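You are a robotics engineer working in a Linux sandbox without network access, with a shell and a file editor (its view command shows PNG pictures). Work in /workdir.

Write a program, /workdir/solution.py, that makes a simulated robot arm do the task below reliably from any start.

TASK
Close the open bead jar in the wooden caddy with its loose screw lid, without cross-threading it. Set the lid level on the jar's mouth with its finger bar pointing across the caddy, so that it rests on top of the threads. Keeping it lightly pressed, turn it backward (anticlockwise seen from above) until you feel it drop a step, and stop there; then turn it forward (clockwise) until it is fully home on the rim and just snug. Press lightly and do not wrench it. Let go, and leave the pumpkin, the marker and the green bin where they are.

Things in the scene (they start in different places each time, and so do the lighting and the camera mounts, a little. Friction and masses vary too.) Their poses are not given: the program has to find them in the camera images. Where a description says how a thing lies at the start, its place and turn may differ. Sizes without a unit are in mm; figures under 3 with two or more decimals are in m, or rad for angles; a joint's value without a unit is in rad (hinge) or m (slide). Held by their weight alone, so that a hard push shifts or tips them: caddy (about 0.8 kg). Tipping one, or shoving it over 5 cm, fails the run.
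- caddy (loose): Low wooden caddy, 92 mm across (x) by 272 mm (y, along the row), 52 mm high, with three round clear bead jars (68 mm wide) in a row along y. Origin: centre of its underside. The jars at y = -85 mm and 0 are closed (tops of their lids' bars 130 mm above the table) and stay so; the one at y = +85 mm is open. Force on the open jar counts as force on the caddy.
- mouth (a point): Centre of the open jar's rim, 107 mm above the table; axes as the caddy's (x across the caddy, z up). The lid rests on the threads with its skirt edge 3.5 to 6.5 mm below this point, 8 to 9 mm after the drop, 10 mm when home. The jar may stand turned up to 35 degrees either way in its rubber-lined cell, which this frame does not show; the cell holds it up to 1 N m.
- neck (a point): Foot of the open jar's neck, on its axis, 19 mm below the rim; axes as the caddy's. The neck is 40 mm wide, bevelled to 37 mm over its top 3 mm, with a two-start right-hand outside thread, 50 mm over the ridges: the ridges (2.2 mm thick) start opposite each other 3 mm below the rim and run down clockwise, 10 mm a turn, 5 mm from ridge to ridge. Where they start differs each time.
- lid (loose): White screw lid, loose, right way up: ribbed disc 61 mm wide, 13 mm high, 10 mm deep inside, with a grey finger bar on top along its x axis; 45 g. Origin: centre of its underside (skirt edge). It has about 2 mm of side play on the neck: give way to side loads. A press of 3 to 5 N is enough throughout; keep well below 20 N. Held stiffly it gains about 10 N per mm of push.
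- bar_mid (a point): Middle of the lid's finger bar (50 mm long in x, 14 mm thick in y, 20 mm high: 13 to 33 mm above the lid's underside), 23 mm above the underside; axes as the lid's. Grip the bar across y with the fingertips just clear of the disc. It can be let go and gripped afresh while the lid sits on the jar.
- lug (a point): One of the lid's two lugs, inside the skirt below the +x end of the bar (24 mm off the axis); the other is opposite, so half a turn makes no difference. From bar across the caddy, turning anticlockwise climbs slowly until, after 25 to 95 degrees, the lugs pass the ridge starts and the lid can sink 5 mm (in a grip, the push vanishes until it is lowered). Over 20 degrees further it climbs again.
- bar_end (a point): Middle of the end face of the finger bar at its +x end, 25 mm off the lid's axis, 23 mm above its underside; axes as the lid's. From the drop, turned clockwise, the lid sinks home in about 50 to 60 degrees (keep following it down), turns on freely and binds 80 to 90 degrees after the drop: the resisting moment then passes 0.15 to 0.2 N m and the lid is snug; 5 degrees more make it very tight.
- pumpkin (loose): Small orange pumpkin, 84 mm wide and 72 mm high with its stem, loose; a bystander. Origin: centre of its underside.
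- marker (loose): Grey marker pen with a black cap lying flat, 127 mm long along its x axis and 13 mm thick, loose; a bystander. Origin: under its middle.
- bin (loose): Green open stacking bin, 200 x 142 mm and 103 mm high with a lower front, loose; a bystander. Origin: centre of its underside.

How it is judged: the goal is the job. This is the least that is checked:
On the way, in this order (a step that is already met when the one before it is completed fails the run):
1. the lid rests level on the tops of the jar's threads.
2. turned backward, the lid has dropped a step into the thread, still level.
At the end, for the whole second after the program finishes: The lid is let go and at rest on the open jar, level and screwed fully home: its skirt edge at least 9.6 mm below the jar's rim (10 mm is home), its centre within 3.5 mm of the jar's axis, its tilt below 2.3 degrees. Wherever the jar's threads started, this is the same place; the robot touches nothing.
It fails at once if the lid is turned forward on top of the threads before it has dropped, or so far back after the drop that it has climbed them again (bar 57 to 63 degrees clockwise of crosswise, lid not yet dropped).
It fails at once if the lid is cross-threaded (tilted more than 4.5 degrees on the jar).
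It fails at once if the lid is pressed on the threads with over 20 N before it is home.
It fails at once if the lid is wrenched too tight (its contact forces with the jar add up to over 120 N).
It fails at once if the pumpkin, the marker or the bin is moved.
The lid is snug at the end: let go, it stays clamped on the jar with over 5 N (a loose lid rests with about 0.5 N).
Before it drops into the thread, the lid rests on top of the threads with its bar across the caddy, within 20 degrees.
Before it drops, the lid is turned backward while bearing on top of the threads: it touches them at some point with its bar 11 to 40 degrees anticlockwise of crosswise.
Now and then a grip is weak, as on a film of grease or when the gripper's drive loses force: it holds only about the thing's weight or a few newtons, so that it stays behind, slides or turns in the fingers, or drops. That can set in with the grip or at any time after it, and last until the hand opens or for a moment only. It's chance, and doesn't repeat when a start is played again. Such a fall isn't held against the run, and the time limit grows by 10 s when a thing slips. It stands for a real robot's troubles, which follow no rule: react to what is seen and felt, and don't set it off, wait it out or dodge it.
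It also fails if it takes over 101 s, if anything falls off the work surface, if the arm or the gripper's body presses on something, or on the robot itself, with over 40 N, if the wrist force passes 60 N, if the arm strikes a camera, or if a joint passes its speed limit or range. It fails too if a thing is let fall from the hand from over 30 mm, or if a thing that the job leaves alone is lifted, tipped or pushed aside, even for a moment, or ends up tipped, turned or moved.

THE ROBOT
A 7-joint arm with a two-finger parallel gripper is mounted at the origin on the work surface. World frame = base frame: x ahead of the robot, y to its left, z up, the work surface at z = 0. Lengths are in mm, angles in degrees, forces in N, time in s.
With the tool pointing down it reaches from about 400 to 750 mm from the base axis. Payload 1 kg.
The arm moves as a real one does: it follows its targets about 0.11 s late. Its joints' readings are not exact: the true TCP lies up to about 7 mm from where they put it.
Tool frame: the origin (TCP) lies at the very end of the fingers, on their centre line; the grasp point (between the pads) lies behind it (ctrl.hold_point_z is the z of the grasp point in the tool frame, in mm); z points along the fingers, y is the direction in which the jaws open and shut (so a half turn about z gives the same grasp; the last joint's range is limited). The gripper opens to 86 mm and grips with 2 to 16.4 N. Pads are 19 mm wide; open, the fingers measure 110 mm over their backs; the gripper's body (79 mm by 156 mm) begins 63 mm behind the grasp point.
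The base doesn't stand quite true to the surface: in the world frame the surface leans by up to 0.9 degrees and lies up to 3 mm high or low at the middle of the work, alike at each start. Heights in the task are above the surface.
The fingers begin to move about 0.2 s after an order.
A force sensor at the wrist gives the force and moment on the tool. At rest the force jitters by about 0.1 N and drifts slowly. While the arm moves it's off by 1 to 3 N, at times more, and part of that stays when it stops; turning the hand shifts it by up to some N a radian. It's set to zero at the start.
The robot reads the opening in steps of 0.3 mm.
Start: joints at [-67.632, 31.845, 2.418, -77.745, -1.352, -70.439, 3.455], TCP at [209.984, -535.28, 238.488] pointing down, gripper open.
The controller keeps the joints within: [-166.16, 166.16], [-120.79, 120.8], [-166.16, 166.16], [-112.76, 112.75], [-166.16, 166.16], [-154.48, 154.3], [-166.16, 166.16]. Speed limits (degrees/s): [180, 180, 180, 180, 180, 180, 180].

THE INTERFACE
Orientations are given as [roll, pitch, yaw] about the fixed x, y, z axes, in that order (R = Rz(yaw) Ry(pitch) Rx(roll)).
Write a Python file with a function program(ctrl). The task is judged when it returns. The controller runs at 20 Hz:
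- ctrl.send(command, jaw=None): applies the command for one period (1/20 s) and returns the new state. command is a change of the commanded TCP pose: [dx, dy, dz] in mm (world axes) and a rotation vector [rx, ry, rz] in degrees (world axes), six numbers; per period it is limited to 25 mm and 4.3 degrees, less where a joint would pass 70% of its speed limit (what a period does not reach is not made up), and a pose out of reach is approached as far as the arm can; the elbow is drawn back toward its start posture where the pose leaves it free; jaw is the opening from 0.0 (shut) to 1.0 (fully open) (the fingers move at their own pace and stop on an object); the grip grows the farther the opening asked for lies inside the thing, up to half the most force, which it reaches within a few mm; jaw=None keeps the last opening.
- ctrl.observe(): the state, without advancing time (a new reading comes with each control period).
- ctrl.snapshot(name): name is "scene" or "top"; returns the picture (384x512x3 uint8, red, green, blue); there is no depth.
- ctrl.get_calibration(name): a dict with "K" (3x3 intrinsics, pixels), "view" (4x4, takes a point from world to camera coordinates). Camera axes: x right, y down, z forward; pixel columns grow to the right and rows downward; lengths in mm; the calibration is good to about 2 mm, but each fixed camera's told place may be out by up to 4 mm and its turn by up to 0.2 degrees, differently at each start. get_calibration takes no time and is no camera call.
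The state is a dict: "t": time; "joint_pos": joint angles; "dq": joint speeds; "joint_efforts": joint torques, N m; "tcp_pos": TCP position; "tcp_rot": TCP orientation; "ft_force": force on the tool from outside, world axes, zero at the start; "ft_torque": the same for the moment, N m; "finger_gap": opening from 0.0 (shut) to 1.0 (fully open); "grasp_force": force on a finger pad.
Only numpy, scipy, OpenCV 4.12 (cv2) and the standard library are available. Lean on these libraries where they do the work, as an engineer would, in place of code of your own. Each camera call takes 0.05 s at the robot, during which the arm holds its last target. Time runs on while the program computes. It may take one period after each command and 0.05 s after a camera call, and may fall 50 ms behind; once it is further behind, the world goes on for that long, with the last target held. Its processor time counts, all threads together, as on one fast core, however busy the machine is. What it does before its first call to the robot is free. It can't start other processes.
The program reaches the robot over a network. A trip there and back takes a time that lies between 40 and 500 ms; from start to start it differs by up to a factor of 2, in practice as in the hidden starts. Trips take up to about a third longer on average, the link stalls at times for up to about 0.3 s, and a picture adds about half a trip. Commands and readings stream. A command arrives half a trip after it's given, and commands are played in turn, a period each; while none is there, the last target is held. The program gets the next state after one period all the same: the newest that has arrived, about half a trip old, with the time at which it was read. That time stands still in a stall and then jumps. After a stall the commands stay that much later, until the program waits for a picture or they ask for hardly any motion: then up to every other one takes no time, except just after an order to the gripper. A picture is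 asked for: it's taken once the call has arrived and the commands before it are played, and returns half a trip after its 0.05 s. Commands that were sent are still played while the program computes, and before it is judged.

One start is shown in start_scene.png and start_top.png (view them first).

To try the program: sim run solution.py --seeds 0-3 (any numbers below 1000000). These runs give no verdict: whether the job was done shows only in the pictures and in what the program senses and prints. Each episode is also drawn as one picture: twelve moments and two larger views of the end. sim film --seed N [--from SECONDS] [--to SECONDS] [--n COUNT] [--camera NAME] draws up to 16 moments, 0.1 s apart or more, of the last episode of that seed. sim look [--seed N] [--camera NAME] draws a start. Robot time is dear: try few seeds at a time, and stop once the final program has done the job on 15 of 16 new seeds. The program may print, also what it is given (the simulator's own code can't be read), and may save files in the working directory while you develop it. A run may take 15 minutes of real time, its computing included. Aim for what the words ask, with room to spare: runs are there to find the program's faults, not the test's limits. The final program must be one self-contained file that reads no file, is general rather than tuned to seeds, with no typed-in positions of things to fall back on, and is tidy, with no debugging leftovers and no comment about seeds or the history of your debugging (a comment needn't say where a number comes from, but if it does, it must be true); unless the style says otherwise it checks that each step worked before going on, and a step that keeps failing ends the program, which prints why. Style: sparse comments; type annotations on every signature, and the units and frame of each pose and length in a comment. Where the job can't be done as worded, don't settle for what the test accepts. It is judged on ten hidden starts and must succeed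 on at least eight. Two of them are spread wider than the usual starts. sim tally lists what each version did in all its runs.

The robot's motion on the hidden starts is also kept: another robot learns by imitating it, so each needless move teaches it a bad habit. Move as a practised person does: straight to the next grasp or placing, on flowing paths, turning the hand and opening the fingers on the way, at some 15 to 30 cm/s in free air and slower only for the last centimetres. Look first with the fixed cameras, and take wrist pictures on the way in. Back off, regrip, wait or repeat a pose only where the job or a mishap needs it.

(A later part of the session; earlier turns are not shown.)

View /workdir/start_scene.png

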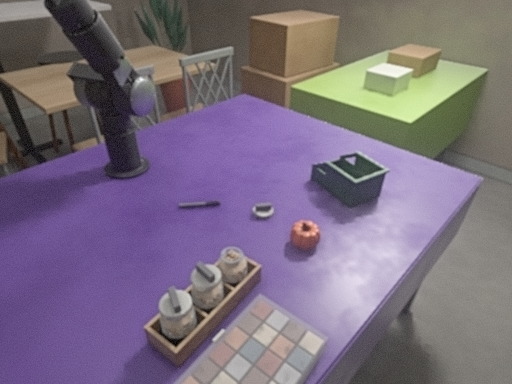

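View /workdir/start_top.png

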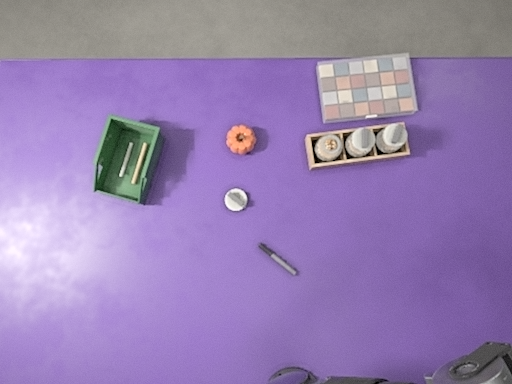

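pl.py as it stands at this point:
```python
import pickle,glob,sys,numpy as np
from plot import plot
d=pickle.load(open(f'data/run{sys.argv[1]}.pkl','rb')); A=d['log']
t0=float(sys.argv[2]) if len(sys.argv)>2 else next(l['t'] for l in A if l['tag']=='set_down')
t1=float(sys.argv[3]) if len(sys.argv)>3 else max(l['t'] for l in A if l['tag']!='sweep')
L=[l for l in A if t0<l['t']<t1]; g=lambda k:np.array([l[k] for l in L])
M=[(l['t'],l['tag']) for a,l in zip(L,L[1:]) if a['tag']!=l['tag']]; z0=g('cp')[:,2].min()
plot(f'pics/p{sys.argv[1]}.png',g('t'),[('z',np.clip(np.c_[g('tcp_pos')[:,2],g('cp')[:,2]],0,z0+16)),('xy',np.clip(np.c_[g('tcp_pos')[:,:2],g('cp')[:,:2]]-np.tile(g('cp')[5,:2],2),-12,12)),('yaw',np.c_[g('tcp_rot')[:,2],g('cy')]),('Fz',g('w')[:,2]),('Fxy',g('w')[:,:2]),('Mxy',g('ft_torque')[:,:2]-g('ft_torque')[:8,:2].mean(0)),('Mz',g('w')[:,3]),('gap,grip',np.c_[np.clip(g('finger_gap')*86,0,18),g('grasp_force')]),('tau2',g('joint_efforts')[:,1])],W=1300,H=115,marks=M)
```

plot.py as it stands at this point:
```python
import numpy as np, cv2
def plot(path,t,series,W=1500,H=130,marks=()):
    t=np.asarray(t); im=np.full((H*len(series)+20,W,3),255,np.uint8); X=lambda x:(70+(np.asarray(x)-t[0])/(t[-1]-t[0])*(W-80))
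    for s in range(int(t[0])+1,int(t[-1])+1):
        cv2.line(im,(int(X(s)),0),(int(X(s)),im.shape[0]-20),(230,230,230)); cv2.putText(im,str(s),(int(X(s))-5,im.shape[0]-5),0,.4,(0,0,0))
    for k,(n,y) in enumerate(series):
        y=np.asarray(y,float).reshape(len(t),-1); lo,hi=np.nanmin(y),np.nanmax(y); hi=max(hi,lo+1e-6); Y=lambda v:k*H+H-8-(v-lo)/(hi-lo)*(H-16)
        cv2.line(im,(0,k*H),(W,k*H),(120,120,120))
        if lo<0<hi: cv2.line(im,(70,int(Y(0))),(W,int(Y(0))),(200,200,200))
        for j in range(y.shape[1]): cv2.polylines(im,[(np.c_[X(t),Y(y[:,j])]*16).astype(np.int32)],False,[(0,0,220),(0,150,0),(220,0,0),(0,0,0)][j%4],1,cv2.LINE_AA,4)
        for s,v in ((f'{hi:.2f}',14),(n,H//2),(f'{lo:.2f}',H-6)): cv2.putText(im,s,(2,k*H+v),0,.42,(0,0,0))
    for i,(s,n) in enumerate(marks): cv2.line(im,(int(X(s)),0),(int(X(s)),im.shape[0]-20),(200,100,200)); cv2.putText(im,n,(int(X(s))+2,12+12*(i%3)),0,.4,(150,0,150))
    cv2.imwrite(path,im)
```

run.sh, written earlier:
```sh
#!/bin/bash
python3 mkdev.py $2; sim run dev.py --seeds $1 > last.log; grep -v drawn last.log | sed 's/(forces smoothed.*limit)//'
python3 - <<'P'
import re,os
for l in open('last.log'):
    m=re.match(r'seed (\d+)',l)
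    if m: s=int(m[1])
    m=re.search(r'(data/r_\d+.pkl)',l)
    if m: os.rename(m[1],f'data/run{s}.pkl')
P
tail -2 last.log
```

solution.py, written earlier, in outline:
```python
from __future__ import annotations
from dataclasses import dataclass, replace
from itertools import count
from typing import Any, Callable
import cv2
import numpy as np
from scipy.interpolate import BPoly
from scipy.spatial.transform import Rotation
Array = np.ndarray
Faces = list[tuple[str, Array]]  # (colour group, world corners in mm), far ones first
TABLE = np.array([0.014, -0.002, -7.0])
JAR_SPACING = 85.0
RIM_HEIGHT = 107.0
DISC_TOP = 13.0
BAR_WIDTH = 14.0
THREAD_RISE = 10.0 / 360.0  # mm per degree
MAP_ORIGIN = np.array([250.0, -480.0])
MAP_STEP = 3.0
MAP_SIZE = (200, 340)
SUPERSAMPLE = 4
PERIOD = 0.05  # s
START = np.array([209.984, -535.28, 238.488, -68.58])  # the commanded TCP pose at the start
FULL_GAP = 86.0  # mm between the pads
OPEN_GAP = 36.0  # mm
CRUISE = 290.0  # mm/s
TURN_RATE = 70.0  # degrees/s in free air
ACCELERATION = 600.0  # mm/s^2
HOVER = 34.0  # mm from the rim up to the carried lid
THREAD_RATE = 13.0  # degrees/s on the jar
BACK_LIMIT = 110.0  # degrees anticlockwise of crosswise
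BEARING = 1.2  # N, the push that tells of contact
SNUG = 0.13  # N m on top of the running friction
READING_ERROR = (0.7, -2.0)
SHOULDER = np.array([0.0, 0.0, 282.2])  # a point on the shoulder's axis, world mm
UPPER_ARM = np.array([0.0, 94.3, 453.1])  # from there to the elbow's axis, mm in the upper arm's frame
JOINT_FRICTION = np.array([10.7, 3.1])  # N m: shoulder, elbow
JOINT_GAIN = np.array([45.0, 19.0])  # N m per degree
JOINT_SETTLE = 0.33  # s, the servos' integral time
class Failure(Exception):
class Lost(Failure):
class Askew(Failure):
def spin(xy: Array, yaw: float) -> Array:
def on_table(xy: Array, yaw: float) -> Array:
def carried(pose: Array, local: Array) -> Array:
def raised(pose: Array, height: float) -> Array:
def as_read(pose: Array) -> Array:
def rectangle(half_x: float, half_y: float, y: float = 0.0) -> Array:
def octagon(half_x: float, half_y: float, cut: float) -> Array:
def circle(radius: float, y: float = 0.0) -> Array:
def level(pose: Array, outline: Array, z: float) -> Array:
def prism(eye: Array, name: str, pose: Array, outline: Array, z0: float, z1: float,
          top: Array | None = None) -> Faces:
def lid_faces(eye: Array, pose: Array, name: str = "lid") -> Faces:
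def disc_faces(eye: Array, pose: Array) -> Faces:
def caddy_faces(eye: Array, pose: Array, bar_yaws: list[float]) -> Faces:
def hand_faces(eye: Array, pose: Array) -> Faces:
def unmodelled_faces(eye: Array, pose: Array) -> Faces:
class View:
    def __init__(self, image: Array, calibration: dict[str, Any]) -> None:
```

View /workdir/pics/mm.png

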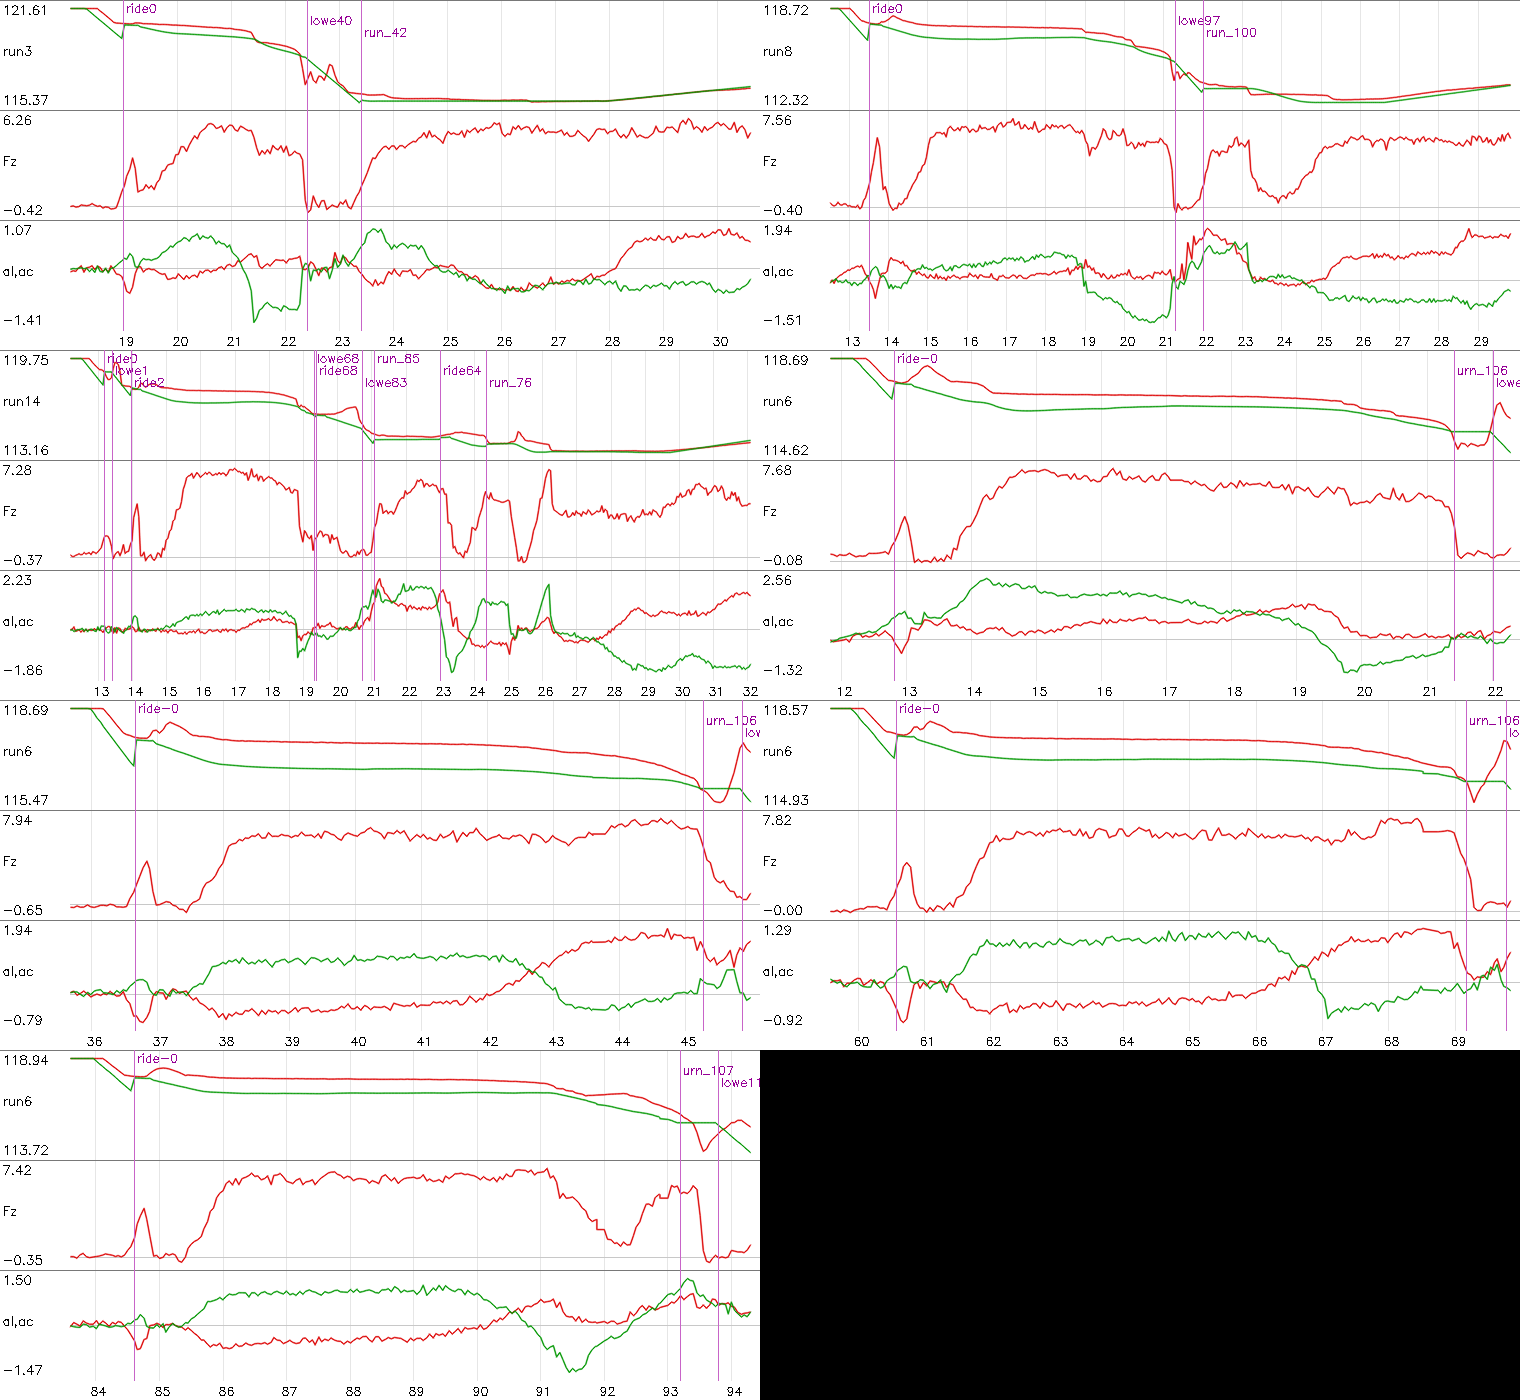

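```bash
cd /workdir && export OMP_NUM_THREADS=1; cat > pt.py <<'P'
import pickle,sys,numpy as np
np.set_printoptions(precision=1,suppress=True,linewidth=220)
for s in sys.argv[1:]:
    A=pickle.load(open(f'data/{s}.pkl','rb'))['log']
    g=lambda k:np.array([l[k] for l in A]); cp=g('cp'); cy=g('cy'); P=g('tcp_pos'); d=np.diff(cp,axis=0)
    mv=np.abs(np.hypot(d[:,0],d[:,1])-.125)<1e-6; u=np.c_[np.cos(np.radians(cy)),np.sin(np.radians(cy))]; sg=np.sign((d[:,:2]*u[1:]).sum(1))*mv
    ends=[i+1 for i in range(len(sg)-1) if sg[i]!=0 and sg[i+1]!=sg[i]]
    R={}
    for i in ends: R.setdefault(round(cy[i],1),[]).append(P[i,:2]@u[i])
    ks=list(R); print(s,{k:(np.round(np.mean(v),1),np.round(v[0]-v[-1],1)) for k,v in R.items()})
    if len(ks)==3: print('   e',-(np.mean(R[ks[1]])+np.mean(R[ks[2]]))/2)
P
python3 pt.py probe3 probe4 probe6 probe9 probeb0 probeb5 probeb8 probeb14; cat kin.py | head -40
```

```text
probe3 {}
probe4 {}
probe6 {}
probe9 {}
probeb0 {np.float64(-22.3): (np.float64(614.5), np.float64(4.8)), np.float64(-112.3): (np.float64(-186.9), np.float64(5.8)), np.float64(67.7): (np.float64(188.8), np.float64(5.2))}
   e -0.9665230089824348
probeb5 {np.float64(-10.0): (np.float64(468.6), np.float64(5.1)), np.float64(-100.0): (np.float64(-108.0), np.float64(6.2)), np.float64(80.0): (np.float64(110.5), np.float64(6.3))}
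   e -1.276179779058367
probeb8 {}
probeb14 {np.float64(16.6): (np.float64(394.7), np.float64(6.0)), np.float64(-73.4): (np.float64(315.4), np.float64(5.5)), np.float64(106.6): (np.float64(-332.2), np.float64(8.5))}
   e 8.383853642533069
import numpy as np
from scipy.spatial.transform import Rotation as R
OFF=np.array([[0,0,282.21],[0,94.28,0],[0,0,453.13],[0,-72.52,0],[0,0,351.86],[0,-45.9,0],[0,0,309.22],[0,0,0]])
AX=np.array([[0,0,1],[0,1,0],[0,0,1],[0,-1,0],[0,0,1],[0,-1,0],[0,0,1.]])
def fk(q):
    M=R.from_rotvec(AX*q[:,None]).as_matrix(); p=OFF[0].copy(); r=np.eye(3); ps=[];ax=[]
    for j in range(7):
        ps.append(p); ax.append(r@AX[j]); r=r@M[j]; p=p+r@OFF[j+1]
    ax=np.array(ax); J=np.vstack([np.cross(ax,p-np.array(ps)).T/1000,ax.T])
    return p,r*[-1,-1,1],J
Q0=np.radians([-67.632, 31.845, 2.418, -77.745, -1.352, -70.439, 3.455])
def step(q,p,Rt,w):
    for i in range(2):
        a,r,J=fk(q); Ji=J.T@np.linalg.inv(J@J.T); E=Rt@r.T
        q=q+Ji@np.r_[(p-a)/1000,(E[2,1]-E[1,2])/2,(E[0,2]-E[2,0])/2,(E[1,0]-E[0,1])/2]+((np.eye(7)-Ji@J)@(w*(Q0-q)) if i==0 else 0)
    return q
def cmds(L,lean):
    out=[]
    for k,l in enumerate(L):
        r=R.from_euler('xyz',[180,0,l['cy']],degrees=True)
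        if lean: r=R.from_rotvec(min(1,.03*(k+1))*np.array([-.002,-.014,0]))*r
        out.append((l['cp'],r.as_matrix()))
    return out
def sim(C,w):
    q=Q0;Q=[]
    for p,r in C: q=step(q,p,r,w); Q.append(q)
    return np.degrees(Q)
```

```bash
cd /workdir && export OMP_NUM_THREADS=1; cat > pt2.py <<'P'
import pickle,sys,numpy as np
import solution as Q
np.set_printoptions(precision=1,suppress=True,linewidth=220)
for s,r in (('probeb0',14.3),('probeb5',12.9),('probeb14',13.9)):
    D=pickle.load(open(f'data/{s}.pkl','rb')); A=D['log']
    g=lambda k:np.array([l[k] for l in A]); cp=g('cp'); cy=g('cy'); P=g('tcp_pos'); d=np.diff(cp,axis=0)
    mv=np.abs(np.hypot(d[:,0],d[:,1])-.125)<1e-6; u=np.c_[np.cos(np.radians(cy)),np.sin(np.radians(cy))]; sg=np.sign((d[:,:2]*u[1:]).sum(1))*mv
    ends=[i+1 for i in range(len(sg)-1) if sg[i]!=0 and sg[i+1]!=sg[i]]
    R={}
    for i in ends: R.setdefault(cy[i].round(4),[]).append(P[i,:2]@u[i])
    ks=list(R); m=[np.mean(R[k]) for k in ks]; e=-(m[1]+m[2])/2; c=Q.spin([m[0]+e,(m[2]-m[1])/2],ks[0])
    V=[Q.View(p['im'],D['cal'][p['name']]) for p in D['pics']]; seen=Q.survey(V[0],V[1])
    st=D['pics'][2]['s']; hand=np.r_[st['tcp_pos'],st['tcp_rot'][2]]
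    l,o=Q.sight_held_lid(V[2],seen.backdrop,hand+seen.mouth-Q.as_read(seen.mouth)-[0,0,2.9,0],r)
    land=Q.raised(hand,-34)[:2]+(seen.mouth_in_scene-Q.raised(l,-34))[:2]
    print(s,'e',round(e,1),'est',o,'axis err',land+Q.spin([o[0],0],ks[0])-c,'hand-only axis err',land+Q.spin(o,ks[0])-c,'land err',land-(c-Q.spin([e,0],ks[0])),'as_read err',Q.as_read(seen.mouth)[:2]-c)
P
python3 pt2.py
```

```text
probeb0 e -1.0 est [ 0.6 -0.1] axis err [ 1.2 -1.9] hand-only axis err [ 1.2 -2. ] land err [-0.2 -1.3] as_read err [ 2.5 -0.4]
probeb5 e -1.3 est [-0.5 -0.1] axis err [-0.5 -0.9] hand-only axis err [-0.5 -1. ] land err [-1.3 -0.8] as_read err [ 0.2 -0.4]
probeb14 e 8.4 est [7.2 0.2] axis err [-1.2  1.5] hand-only axis err [-1.2  1.7] land err [-0.1  1.8] as_read err [-5.1  3.3]
```

```bash
cd /workdir && export OMP_NUM_THREADS=1; python3 pl.py 3 5 13; python3 - <<'P'
import pickle,numpy as np
np.set_printoptions(precision=2,suppress=True,linewidth=200)
for s in (8,6):
  A=pickle.load(open(f'data/run{s}.pkl','rb'))['log']
  for l in A[::15]:
    if 11<l['t']<22.5: print(round(l['t'],1),l['tag'],l['tcp_rot'],l['joint_pos'],l['joint_efforts'])
P
```

View /workdir/pics/p3.png

```text
11.4 _lower [179.71  -0.73  13.11] [   4.41   31.13    1.74 -101.16   -1.5   -46.97   -6.2 ] [  4.01 -16.95  -5.64  10.45   0.55   0.67  -0.22]
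12.2 _lower [179.71  -0.75  13.12] [   5.26   31.6     0.54 -100.9    -0.65  -46.72   -6.96] [  4.02 -17.13  -5.78  10.43   0.54   0.68  -0.21]
12.9 _lower [179.7   -0.79  13.12] [   5.9    32.01   -0.38 -100.73    0.02  -46.45   -7.56] [  4.   -17.19  -5.92  10.19   0.56   0.59  -0.21]
13.7 _ride_back [179.69  -0.82  13.14] [   6.4    32.28   -1.12 -100.59    0.56  -46.28   -8.06] [  3.85 -36.21  -5.8    6.57   0.59   0.48  -0.23]
14.4 _ride_back [179.59  -0.78  20.92] [   5.56   31.93    0.09 -100.99   -0.32  -46.22  -15.05] [ -3.72 -37.77   1.84   3.68  -1.52  -1.01  -0.23]
15.2 _ride_back [179.48  -0.61  30.67] [   4.56   31.66    1.48 -101.33   -1.38  -46.25  -23.91] [ -3.89 -35.16   2.12   2.68  -1.46   0.62  -0.28]
15.9 _ride_back [179.39  -0.49  40.42] [   3.83   31.42    2.51 -101.61   -2.12  -46.26  -33.  ] [ -3.95 -34.86   2.18   2.65  -1.47   0.84  -0.28]
16.7 _ride_back [179.34  -0.37  50.17] [   3.26   31.24    3.31 -101.83   -2.68  -46.28  -42.25] [ -4.03 -34.73   2.19   2.73  -1.5    0.84  -0.25]
17.4 _ride_back [179.29  -0.25  59.92] [   2.83   31.09    3.92 -102.     -3.1   -46.29  -51.62] [ -4.06 -34.76   2.2    2.86  -1.51   0.66  -0.26]
18.2 _ride_back [179.26  -0.14  69.66] [   2.5    30.98    4.38 -102.12   -3.41  -46.31  -61.08] [ -4.13 -34.74   2.22   2.94  -1.56   0.43  -0.27]
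19.0 _ride_back [179.19   0.01  79.61] [   2.24   30.91    4.73 -102.21   -3.69  -46.25  -70.79] [ -4.01 -35.14   2.36   3.12  -1.41   0.19  -0.2 ]
19.7 _ride_back [179.15   0.15  89.18] [   2.02   30.9     4.99 -102.23   -3.89  -46.21  -80.22] [ -3.37 -35.19   2.79   2.54  -1.3    0.6   -0.27]
20.4 _ride_back [179.18   0.25  98.95] [   1.89   30.9     5.22 -102.3    -4.01  -46.14  -89.85] [ -3.45 -36.4    2.64   2.35  -1.31  -0.01  -0.26]
21.2 _ride_back [179.53   0.27 108.75] [   1.77   30.96    5.41 -102.47   -4.08  -46.23  -99.53] [ -3.84 -33.53   2.31   4.27  -1.52  -0.01  -0.21]
21.9 _lower [179.34   0.37 112.77] [   2.53   31.35    4.3  -101.96   -3.34  -46.07 -104.28] [  3.35 -16.56  -5.93  10.63   0.28   1.08  -0.22]
11.1 _lower [179.97  -0.75  -5.63] [  -7.9    30.01   -0.94 -103.81    0.68  -45.43   -3.56] [  3.91 -15.92  -5.85  10.16   0.56   0.68  -0.21]
11.8 _lower [179.97  -0.81  -5.64] [  -7.35   30.41   -1.73 -103.64    1.25  -45.16   -4.07] [  3.94 -16.16  -5.93  10.2    0.57   0.7   -0.22]
12.6 _lower [179.98  -0.82  -5.63] [  -6.93   30.75   -2.3  -103.58    1.71  -44.88   -4.47] [  3.67 -16.21  -6.33  10.01   0.43   0.61  -0.21]
13.3 _ride_back [179.9   -0.93  -3.04] [  -6.83   30.69   -2.45 -103.67    1.78  -44.74   -7.14] [ -4.5  -36.93   1.4    3.69  -1.74   0.11  -0.23]
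14.1 _ride_back [179.8   -0.84   6.95] [  -8.32   30.32   -0.42 -104.15    0.35  -44.67  -15.88] [ -4.85 -35.04   1.12   3.01  -1.92   0.76  -0.26]
14.8 _ride_back [179.61  -0.76  16.58] [  -9.23   30.07    0.82 -104.49   -0.62  -44.58  -24.67] [ -4.81 -33.78   1.41   2.59  -1.83   0.86  -0.27]
15.6 _ride_back [179.47  -0.68  26.42] [  -9.93   29.85    1.8  -104.75   -1.35  -44.56  -33.84] [ -4.66 -33.87   1.59   2.63  -1.76   0.79  -0.29]
16.3 _ride_back [179.37  -0.59  36.07] [ -10.43   29.68    2.55 -104.92   -1.85  -44.58  -42.98] [ -4.76 -33.79   1.56   2.75  -1.79   0.61  -0.26]
17.1 _ride_back [179.27  -0.46  45.6 ] [ -10.82   29.55    3.09 -105.05   -2.26  -44.59  -52.14] [ -4.58 -33.89   1.78   2.92  -1.73   0.32  -0.26]
17.8 _ride_back [179.16  -0.35  53.71] [ -11.09   29.48    3.45 -105.12   -2.54  -44.57  -60.  ] [ -4.39 -34.05   1.92   2.92  -1.66   0.11  -0.27]
18.6 _ride_back [179.08  -0.23  63.35] [ -11.32   29.42    3.81 -105.15   -2.77  -44.57  -69.41] [ -4.51 -34.04   1.86   2.93  -1.72  -0.22  -0.27]
19.3 _ride_back [179.    -0.08  73.21] [ -11.5    29.38    4.09 -105.15   -2.96  -44.57  -79.08] [ -4.19 -34.14   2.03   2.85  -1.62  -0.69  -0.26]
20.1 _ride_back [179.17   0.04  82.89] [ -11.61   29.39    4.34 -105.14   -3.06  -44.76  -88.58] [ -3.47 -34.2    2.64   2.25  -1.35  -0.97  -0.25]
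20.8 _ride_back [179.22   0.15  92.76] [ -11.71   29.38    4.52 -105.14   -3.16  -44.8   -98.31] [ -3.5  -32.33   2.64   2.58  -1.34  -0.79  -0.25]
21.6 turn_back [179.44   0.2  102.53] [ -11.78   29.43    4.66 -105.23   -3.23  -44.87 -107.98] [ -3.69 -29.35   2.58   5.26  -1.49   0.01  -0.23]
22.3 sweep [179.22   0.33 104.4 ] [ -10.6    29.71    3.03 -104.63   -2.14  -44.88 -110.88] [  3.81 -15.39  -5.53  10.     0.52   0.32  -0.22]
```

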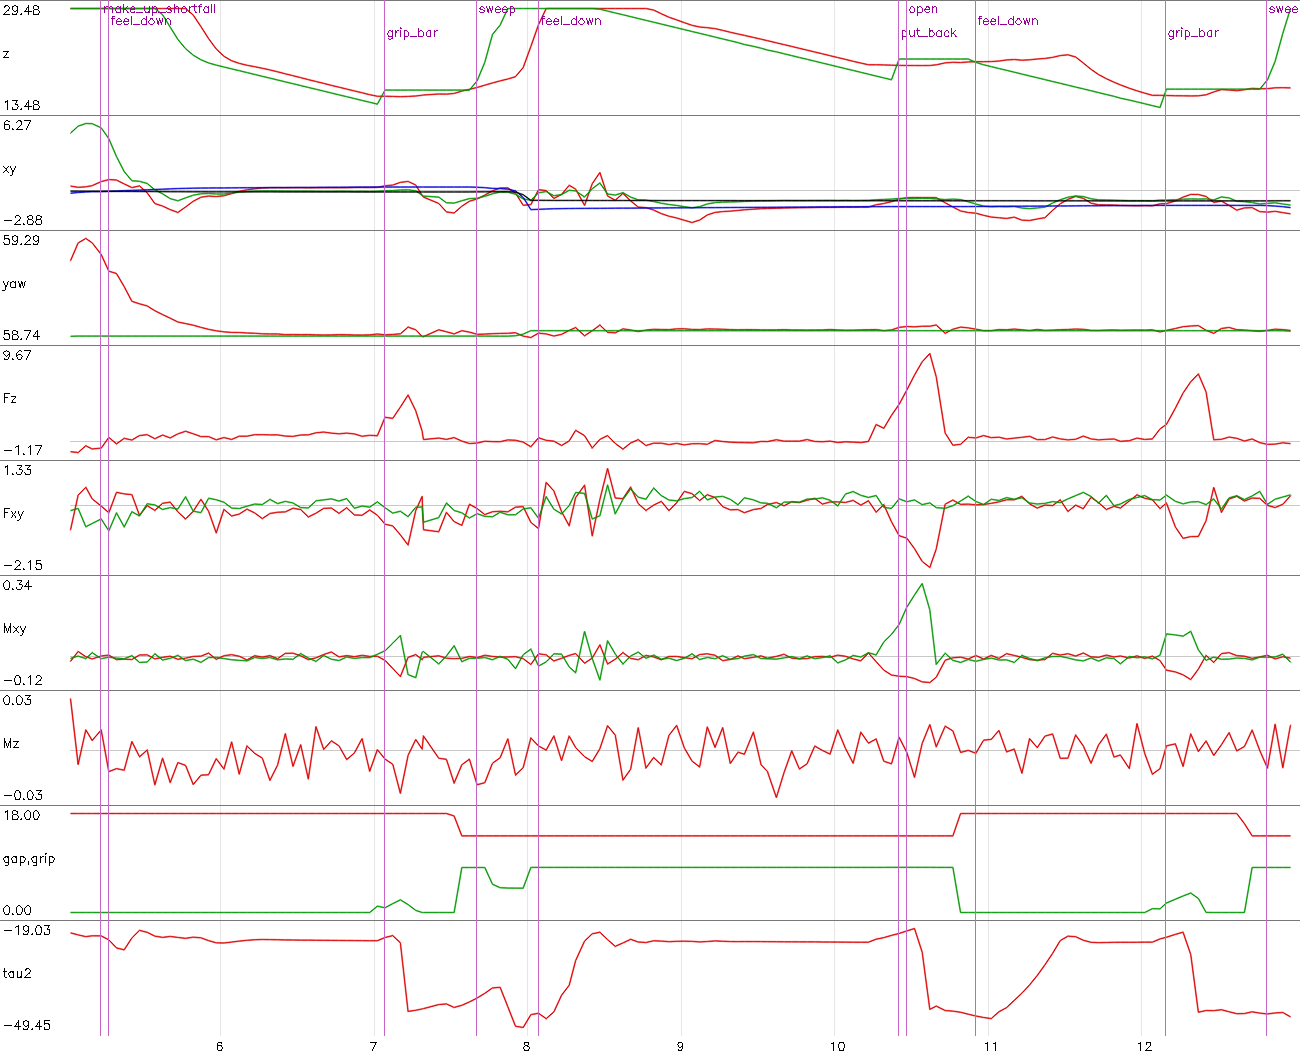

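```bash
cd /workdir && export OMP_NUM_THREADS=1; cat > x_map.py <<'P'

def _program(ctrl):
    arm=Arm(ctrl); seen = survey(arm.look("top"), arm.look("scene")); approach(arm,seen)
    grasp=grip_bar(arm, seen.lid[2] + DISC_TOP); lid=carry(arm,grasp,seen,False); y0=lid.crosswise; ax0=lid.axis.copy()
    print('clear',grasp.clearance,'e est',lid.offset[0])
    def go(depth,a): arm.sweep(lid._pose(depth,y0+a))
    m={}
    for d in (-90,90,0):
        go(-4,lid.commanded_angle); go(-4,d); arm.hold(.4); arm.tare()
        while arm.wrench()[2]<1.2 and lid.rim-arm.target[2]<3.0: arm.step(arm.target-[0,0,.25,0])
        arm.hold(.4)
        if lid.depth<2.3: print('blocked',d,lid.depth); go(-10,d); return
        u=spin(np.array([1.,0]),y0+d); hit=[]; m0=np.mean([ (arm.hold(.05),arm.state['ft_torque'])[1] for i in range(5)],0); M=[0,0]
        for sg in (1,-1):
            for n in range(90):
                arm.step(arm.target+np.r_[u*sg*.125,0,0]); q=arm.state['ft_torque']-m0; M.append(q[1]*u[0]-q[0]*u[1])
                if np.mean(M[-2:])*sg>.09: break
            hit.append((arm.pose[:2]-ax0)@u)
        m[d]=np.mean(hit); print(d,np.array(hit)); arm.sweep(arm.target+np.r_[u*2.5,0,0])
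    e=-(m[90]+m[-90])/2; c=spin([m[0]+e,(m[90]-m[-90])/2],y0); print('e',e,'axis err',-c)
    a0=60 if abs(seen.mouth[3]+5.6)<2 else 0; mid=90 if a0 else 32
    lid.offset[0]=e
    for off in ((0,0),(0,3),(0,-3),(1.8,0),(-1.8,0),(0,0)):
        go(-3,lid.commanded_angle); lid.axis=ax0+c+spin(off,y0+mid); go(-3,a0); go(1,a0); arm.hold(.4); arm.tare()
        trial(arm,lid,mid+22); print(off,round(lid.angle))
    go(-20,lid.commanded_angle)
def trial(arm,lid,end):
    while arm.wrench()[2]<1.2 and lid.depth<8: arm.step(arm.target-[0,0,.12,0])
    ride(arm,lid,end); arm.hold(.4)
def ride(arm,lid,end):
    tr=lid.track+.3; arm.take_up_friction(rising=True); a=lid.commanded_angle; n=0
    while a<end:
        n+=1; a+=min(n*2,13)*PERIOD
        if n>8: tr+=PERIOD*.06*np.clip(4-arm.wrench()[2],-10,4)
        arm.step(lid._pose(tr-a/36,lid.crosswise+a))
P
./run.sh 3,6 x_map.py; cat > mm2.py <<'P'
import pickle,sys,numpy as np,cv2
from plot import plot
ims=[]
s=sys.argv[1]
A=pickle.load(open(f'data/{s}.pkl','rb'))['log']
g=lambda k:np.array([l[k] for l in A]); t=g('t'); tag=g('tag'); yaw=g('tcp_rot')[:,2]; yaw=g('cy')+(yaw-g('cy')+180)%360-180
M=g('ft_torque'); c=lambda v:v[:,0]+1j*v[:,1]; y0=yaw[np.flatnonzero(tag=='carry')[-1]]
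ph=np.exp(1j*np.radians(yaw))-np.exp(1j*np.radians(-68.58))
free=(tag=='sweep'); z=c(M); k=(np.conj(ph[free])*z[free]).sum()/(abs(ph[free])**2).sum(); m=z-k*ph
for i0 in [i for i in range(1,len(A)) if tag[i-1]=='trial' and tag[i]=='ride']:
    i1=next(i for i in range(i0,len(A)) if tag[i]=='trial')+5; j=max(i for i in range(i0) if tag[i]!='trial')
    fe=1j*(m-m[j-4:j+4].mean())*np.exp(-1j*np.radians(yaw))/.2
    S=slice(i0,i1); fz=g('w')[:,2]; zz=g('tcp_pos')[:,2]-(yaw-y0)/36; zc=g('cp')[:,2]-(g('cy')-y0)/36
    dxy=(c(g('tcp_pos'))-c(g('cp')))*np.exp(-1j*np.radians(yaw))
    plot('/tmp/a.png',(yaw[S]-y0)/10,[('track',np.c_[zz,zc][S]),('Fz',fz[S]),('al,ac',np.c_[fe.real,fe.imag][S]),('d al,ac',np.c_[dxy.real,dxy.imag][S])],W=700,H=100); ims.append(cv2.imread('/tmp/a.png'))
if len(ims)%2: ims.append(ims[0]*0)
cv2.imwrite(f'pics/mm_{s}.png',np.vstack([np.hstack(ims[i:i+2]) for i in range(0,len(ims),2)]))
P
cp data/run3.pkl data/map3.pkl; cp data/run6.pkl data/map6.pkl; python3 mm2.py map3; python3 mm2.py map6
```

```text
seed 3: ran (94.07 s, 0.74 s of it while the program computed)
  peaks : {'wrist_N': 5.75, 'joint_speed': 0.36}
  printed:
    clear 0.971409987633443 e est 5.566406204151025
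    -90 [ 0.48 -5.42]
    90 [-0.81 -6.7 ]
    0 [-1.96 -8.34]
    e 3.1126549416947698 axis err [1.99 0.78]
    (0, 0) 54
    (0, 3) 54
    (0, -3) 54
    (1.8, 0) 54
    (-1.8, 0) 54
    (0, 0) 54
    data/r_1799231268062734234.pkl
seed 6: ran (84.12 s, 0.66 s of it while the program computed)
  peaks : {'wrist_N': 6.19, 'joint_speed': 0.37}
  printed:
    clear 0.699321468982216 e est 2.613275855150096
    -90 [ 0.26 -5.18]
    90 [-1.3 -1.6]
    0 [-1.5  -6.42]
    e 1.9534767633334393 axis err [ 1.95 -0.7 ]
    (0, 0) 112
    (0, 3) 112
    (0, -3) 112
    (1.8, 0) 112
    (-1.8, 0) 112
    (0, 0) 112
    data/r_1799231274246414926.pkl
2 run
seed 6 drawn, picture: /workdir/pics/film_42_6.png
2 run
```

View /workdir/pics/mm_map3.png

View /workdir/pics/mm_map6.png

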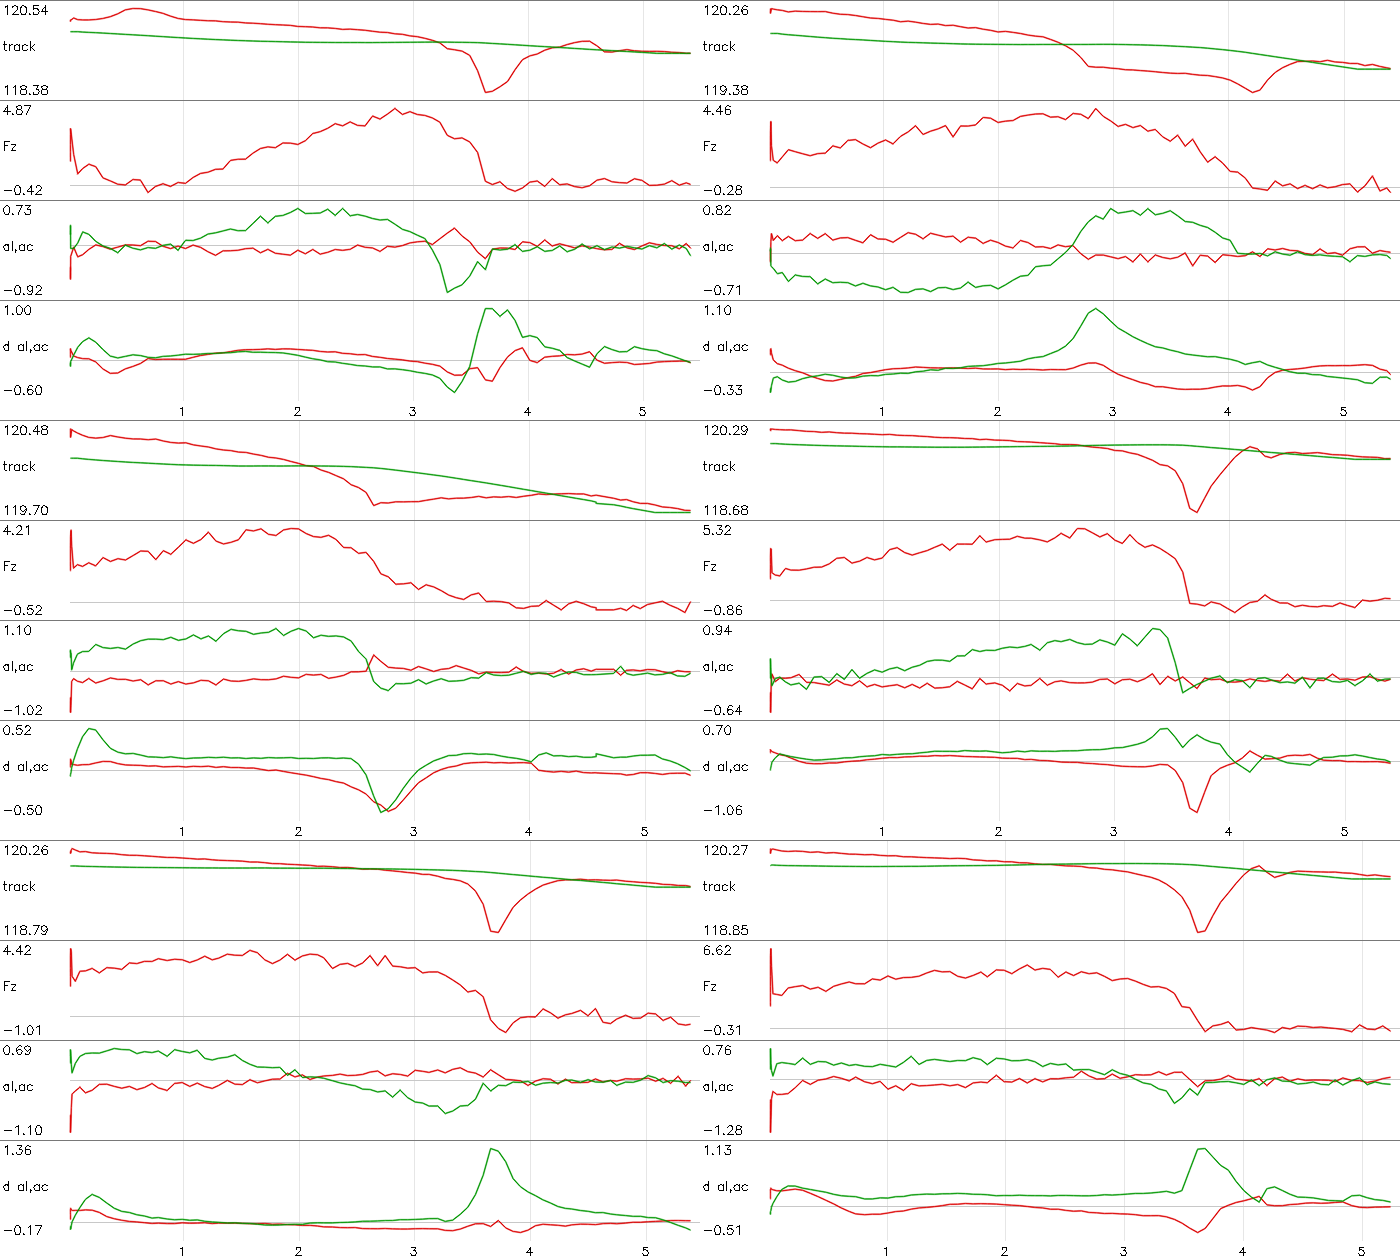

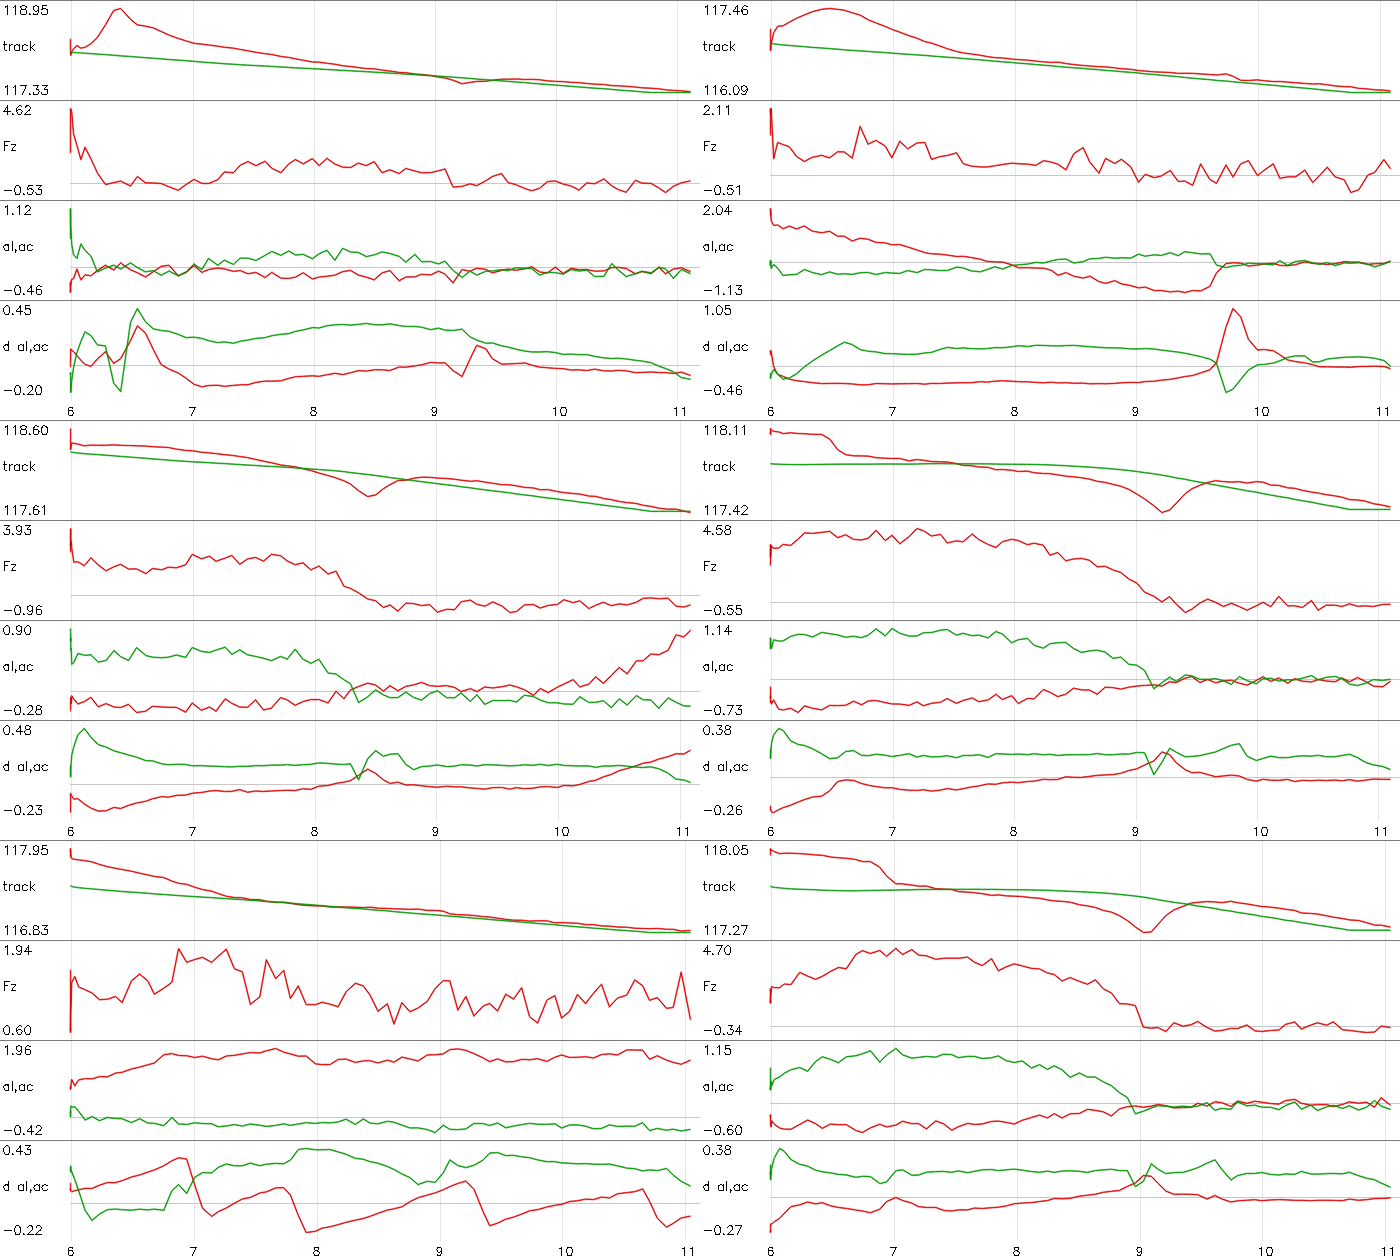

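```bash
cd /workdir && export OMP_NUM_THREADS=1; cat > x_map2.py <<'P'

def _program(ctrl):
    arm=Arm(ctrl); seen = survey(arm.look("top"), arm.look("scene")); approach(arm,seen)
    grasp=grip_bar(arm, seen.lid[2] + DISC_TOP); lid=carry(arm,grasp,seen,False); y0=lid.crosswise
    print('clear',grasp.clearance,'e est',lid.offset[0])
    a=104 if abs(seen.mouth[3]+5.6)<2 else 48
    lid.axis+=[-2,0]; ax0=lid.axis.copy()
    def go(depth): arm.sweep(lid._pose(depth,y0+a))
    def mom(): return np.mean([(arm.hold(.05),np.r_[arm.state['ft_torque'][:2],arm.state['ft_force']])[1] for i in range(6)],0)
    go(-8); go(-1); arm.hold(.4); arm.tare()
    while arm.wrench()[2]<1.2 and lid.depth<6.5: arm.step(arm.target-[0,0,.15,0])
    arm.hold(.4); print('depth',lid.depth)
    c=np.zeros(2); m0=mom()
    for d in (0,90):
        u=spin(np.array([1.,0]),y0+a+d); hit=[]; M=[0,0]
        for sg in (1,-1):
            for n in range(90):
                arm.step(arm.target+np.r_[u*sg*.125,0,0]); q=arm.state['ft_torque'][:2]-m0[:2]; M.append(q[1]*u[0]-q[0]*u[1])
                if np.mean(M[-2:])*sg>.12: break
            hit.append((arm.pose-lid._pose(0,y0+a))[:2]@u)
        print(d,np.array(hit)); lid.axis+=u*np.mean(hit); go(6.2); arm.hold(.6)
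    c=lid.axis.copy(); print('shift',c-ax0)
    for off in ((0,0),(0,2.5),(0,-2.5),(0,3.5),(0,-3.5),(0,5),(0,-5),(2.5,0),(-2.5,0),(2,2.5),(-2,-2.5)):
        go(0.5); lid.axis=c+spin(off,y0+a); go(0.5); arm.hold(.3); arm.take_up_friction(False); m0=mom(); arm.tare()
        while arm.wrench()[2]<1.5 and lid.depth<11: arm.step(arm.target-[0,0,.15,0])
        d1=lid.depth; arm.step(arm.target+[0,0,.8,0]); q=mom()-m0
        print(off,'depth',round(d1,1),round(lid.depth,1),'feq',spin([-q[1]/.2,q[0]/.2],-y0-a),'f',spin(q[2:4],-y0-a),round(q[4],1),'pos',spin((arm.pose-arm.target)[:2],-y0-a))
    go(-20)
P
./run.sh 3,6 x_map2.py
```

```text
seed 3: ran (63.97 s, 0.81 s of it while the program computed)
  peaks : {'wrist_N': 9.79, 'joint_speed': 0.32}
  printed:
    clear 0.7841930715989491 e est 5.837261648811232
    depth 7.263113145387763
    0 [ 5.23 -1.8 ]
    90 [ 1.96 -1.41]
    shift [0.85 1.52]
    (0, 0) depth 7.3 7.9 feq [ 0.08 -0.06] f [ 0.24 -0.04] 1.8 pos [-0.07 -0.37]
    (0, 2.5) depth 8.7 8.8 feq [0.16 0.75] f [0.31 0.85] 4.1 pos [ 0.25 -0.29]
    (0, -2.5) depth 4.4 4.6 feq [0.18 1.57] f [0.36 0.93] 3.9 pos [ 0.8  -0.88]
    (0, 3.5) depth 8.0 8.6 feq [-0.11  0.17] f [0.03 0.25] 1.3 pos [ 0.05 -0.12]
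    (0, -3.5) depth 3.3 3.7 feq [0.01 1.45] f [-0.14  1.  ] 2.8 pos [ 0.52 -0.84]
    (0, 5) depth 8.5 8.8 feq [-0.09  0.31] f [0.28 0.5 ] 3.4 pos [ 0.3  -0.15]
    (0, -5) depth 0.5 0.7 feq [-0.61  1.  ] f [-0.79  0.39] 4.1 pos [-0.38 -0.02]
    (2.5, 0) depth 2.3 6.0 feq [ 0.04 -0.24] f [-0.04  0.19] -3.0 pos [ 0.1  -4.17]
    (-2.5, 0) depth 2.8 3.2 feq [0.27 0.04] f [-0.11 -0.58] 5.8 pos [-0.38 -2.47]
    (2, 2.5) depth 4.4 5.1 feq [ 0.39 -0.34] f [-0.08 -0.18] 4.3 pos [ 0.42 -1.22]
    (-2, -2.5) depth 2.0 1.9 feq [-0.12  1.15] f [0.04 0.75] 1.8 pos [ 0.4  -0.17]
    data/r_1799231685067742369.pkl
seed 6: ran (59.58 s, 0.69 s of it while the program computed)
  peaks : {'wrist_N': 13.28, 'joint_speed': 0.36}
  printed:
    clear 0.8255583776931701 e est 2.265355468384624
    depth 1.7199311612671835
    0 [8.77 1.43]
    90 [ 1.96 -1.82]
    shift [-0.81  5.04]
    (0, 0) depth 7.5 7.6 feq [-0.12  0.68] f [0.55 0.81] 4.2 pos [-0.16 -0.34]
    (0, 2.5) depth 7.6 7.7 feq [-0.19  0.71] f [0.21 0.69] 4.7 pos [-0.2 -0.3]
    (0, -2.5) depth 2.5 2.7 feq [-0.09  0.68] f [0.3  0.25] 3.0 pos [-0.45 -0.94]
    (0, 3.5) depth 7.6 7.7 feq [-0.13  0.78] f [0.41 0.89] 4.7 pos [-0.23 -0.25]
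    (0, -3.5) depth 2.4 2.5 feq [0.25 1.71] f [0.56 1.48] 3.1 pos [-0.41 -0.45]
    (0, 5) depth 7.7 8.5 feq [0.12 0.61] f [0.73 1.01] 4.7 pos [-0.38 -0.46]
    (0, -5) depth 0.0 0.2 feq [0.22 0.99] f [0.57 0.45] 5.0 pos [-0.09  0.1 ]
    (2.5, 0) depth 1.2 1.3 feq [0.64 1.07] f [0.71 0.83] 2.6 pos [-1.08 -5.51]
    (-2.5, 0) depth 1.4 1.5 feq [0.73 2.89] f [0.77 2.45] 3.5 pos [ 1.9  -4.95]
    (2, 2.5) depth 4.1 4.3 feq [0.41 1.06] f [0.52 1.02] 6.5 pos [-0.81 -0.47]
    (-2, -2.5) depth 0.3 0.5 feq [0.52 0.81] f [0.41 0.33] 4.1 pos [-0.16  0.25]
    data/r_1799231661960647796.pkl
2 run
seed 6 drawn, picture: /workdir/pics/film_44_6.png
2 run
```

```bash
cd /workdir && export OMP_NUM_THREADS=1; cp data/run3.pkl data/mapb3.pkl; cp data/run6.pkl data/mapb6.pkl; python3 pl.py 3 10 45; sim tally | tail -3
```

View /workdir/pics/p3.png

```text
version 12, dev.py: 2 runs, on seeds 3,6; peak wrist force 6 N, highest fall 0 mm, largest shift of a thing to be left alone 0 mm
version 13, dev.py: 2 runs, on seeds 3,6; peak wrist force 13 N, highest fall 0 mm, largest shift of a thing to be left alone 0 mm
The program as it stands hasn't run.
```

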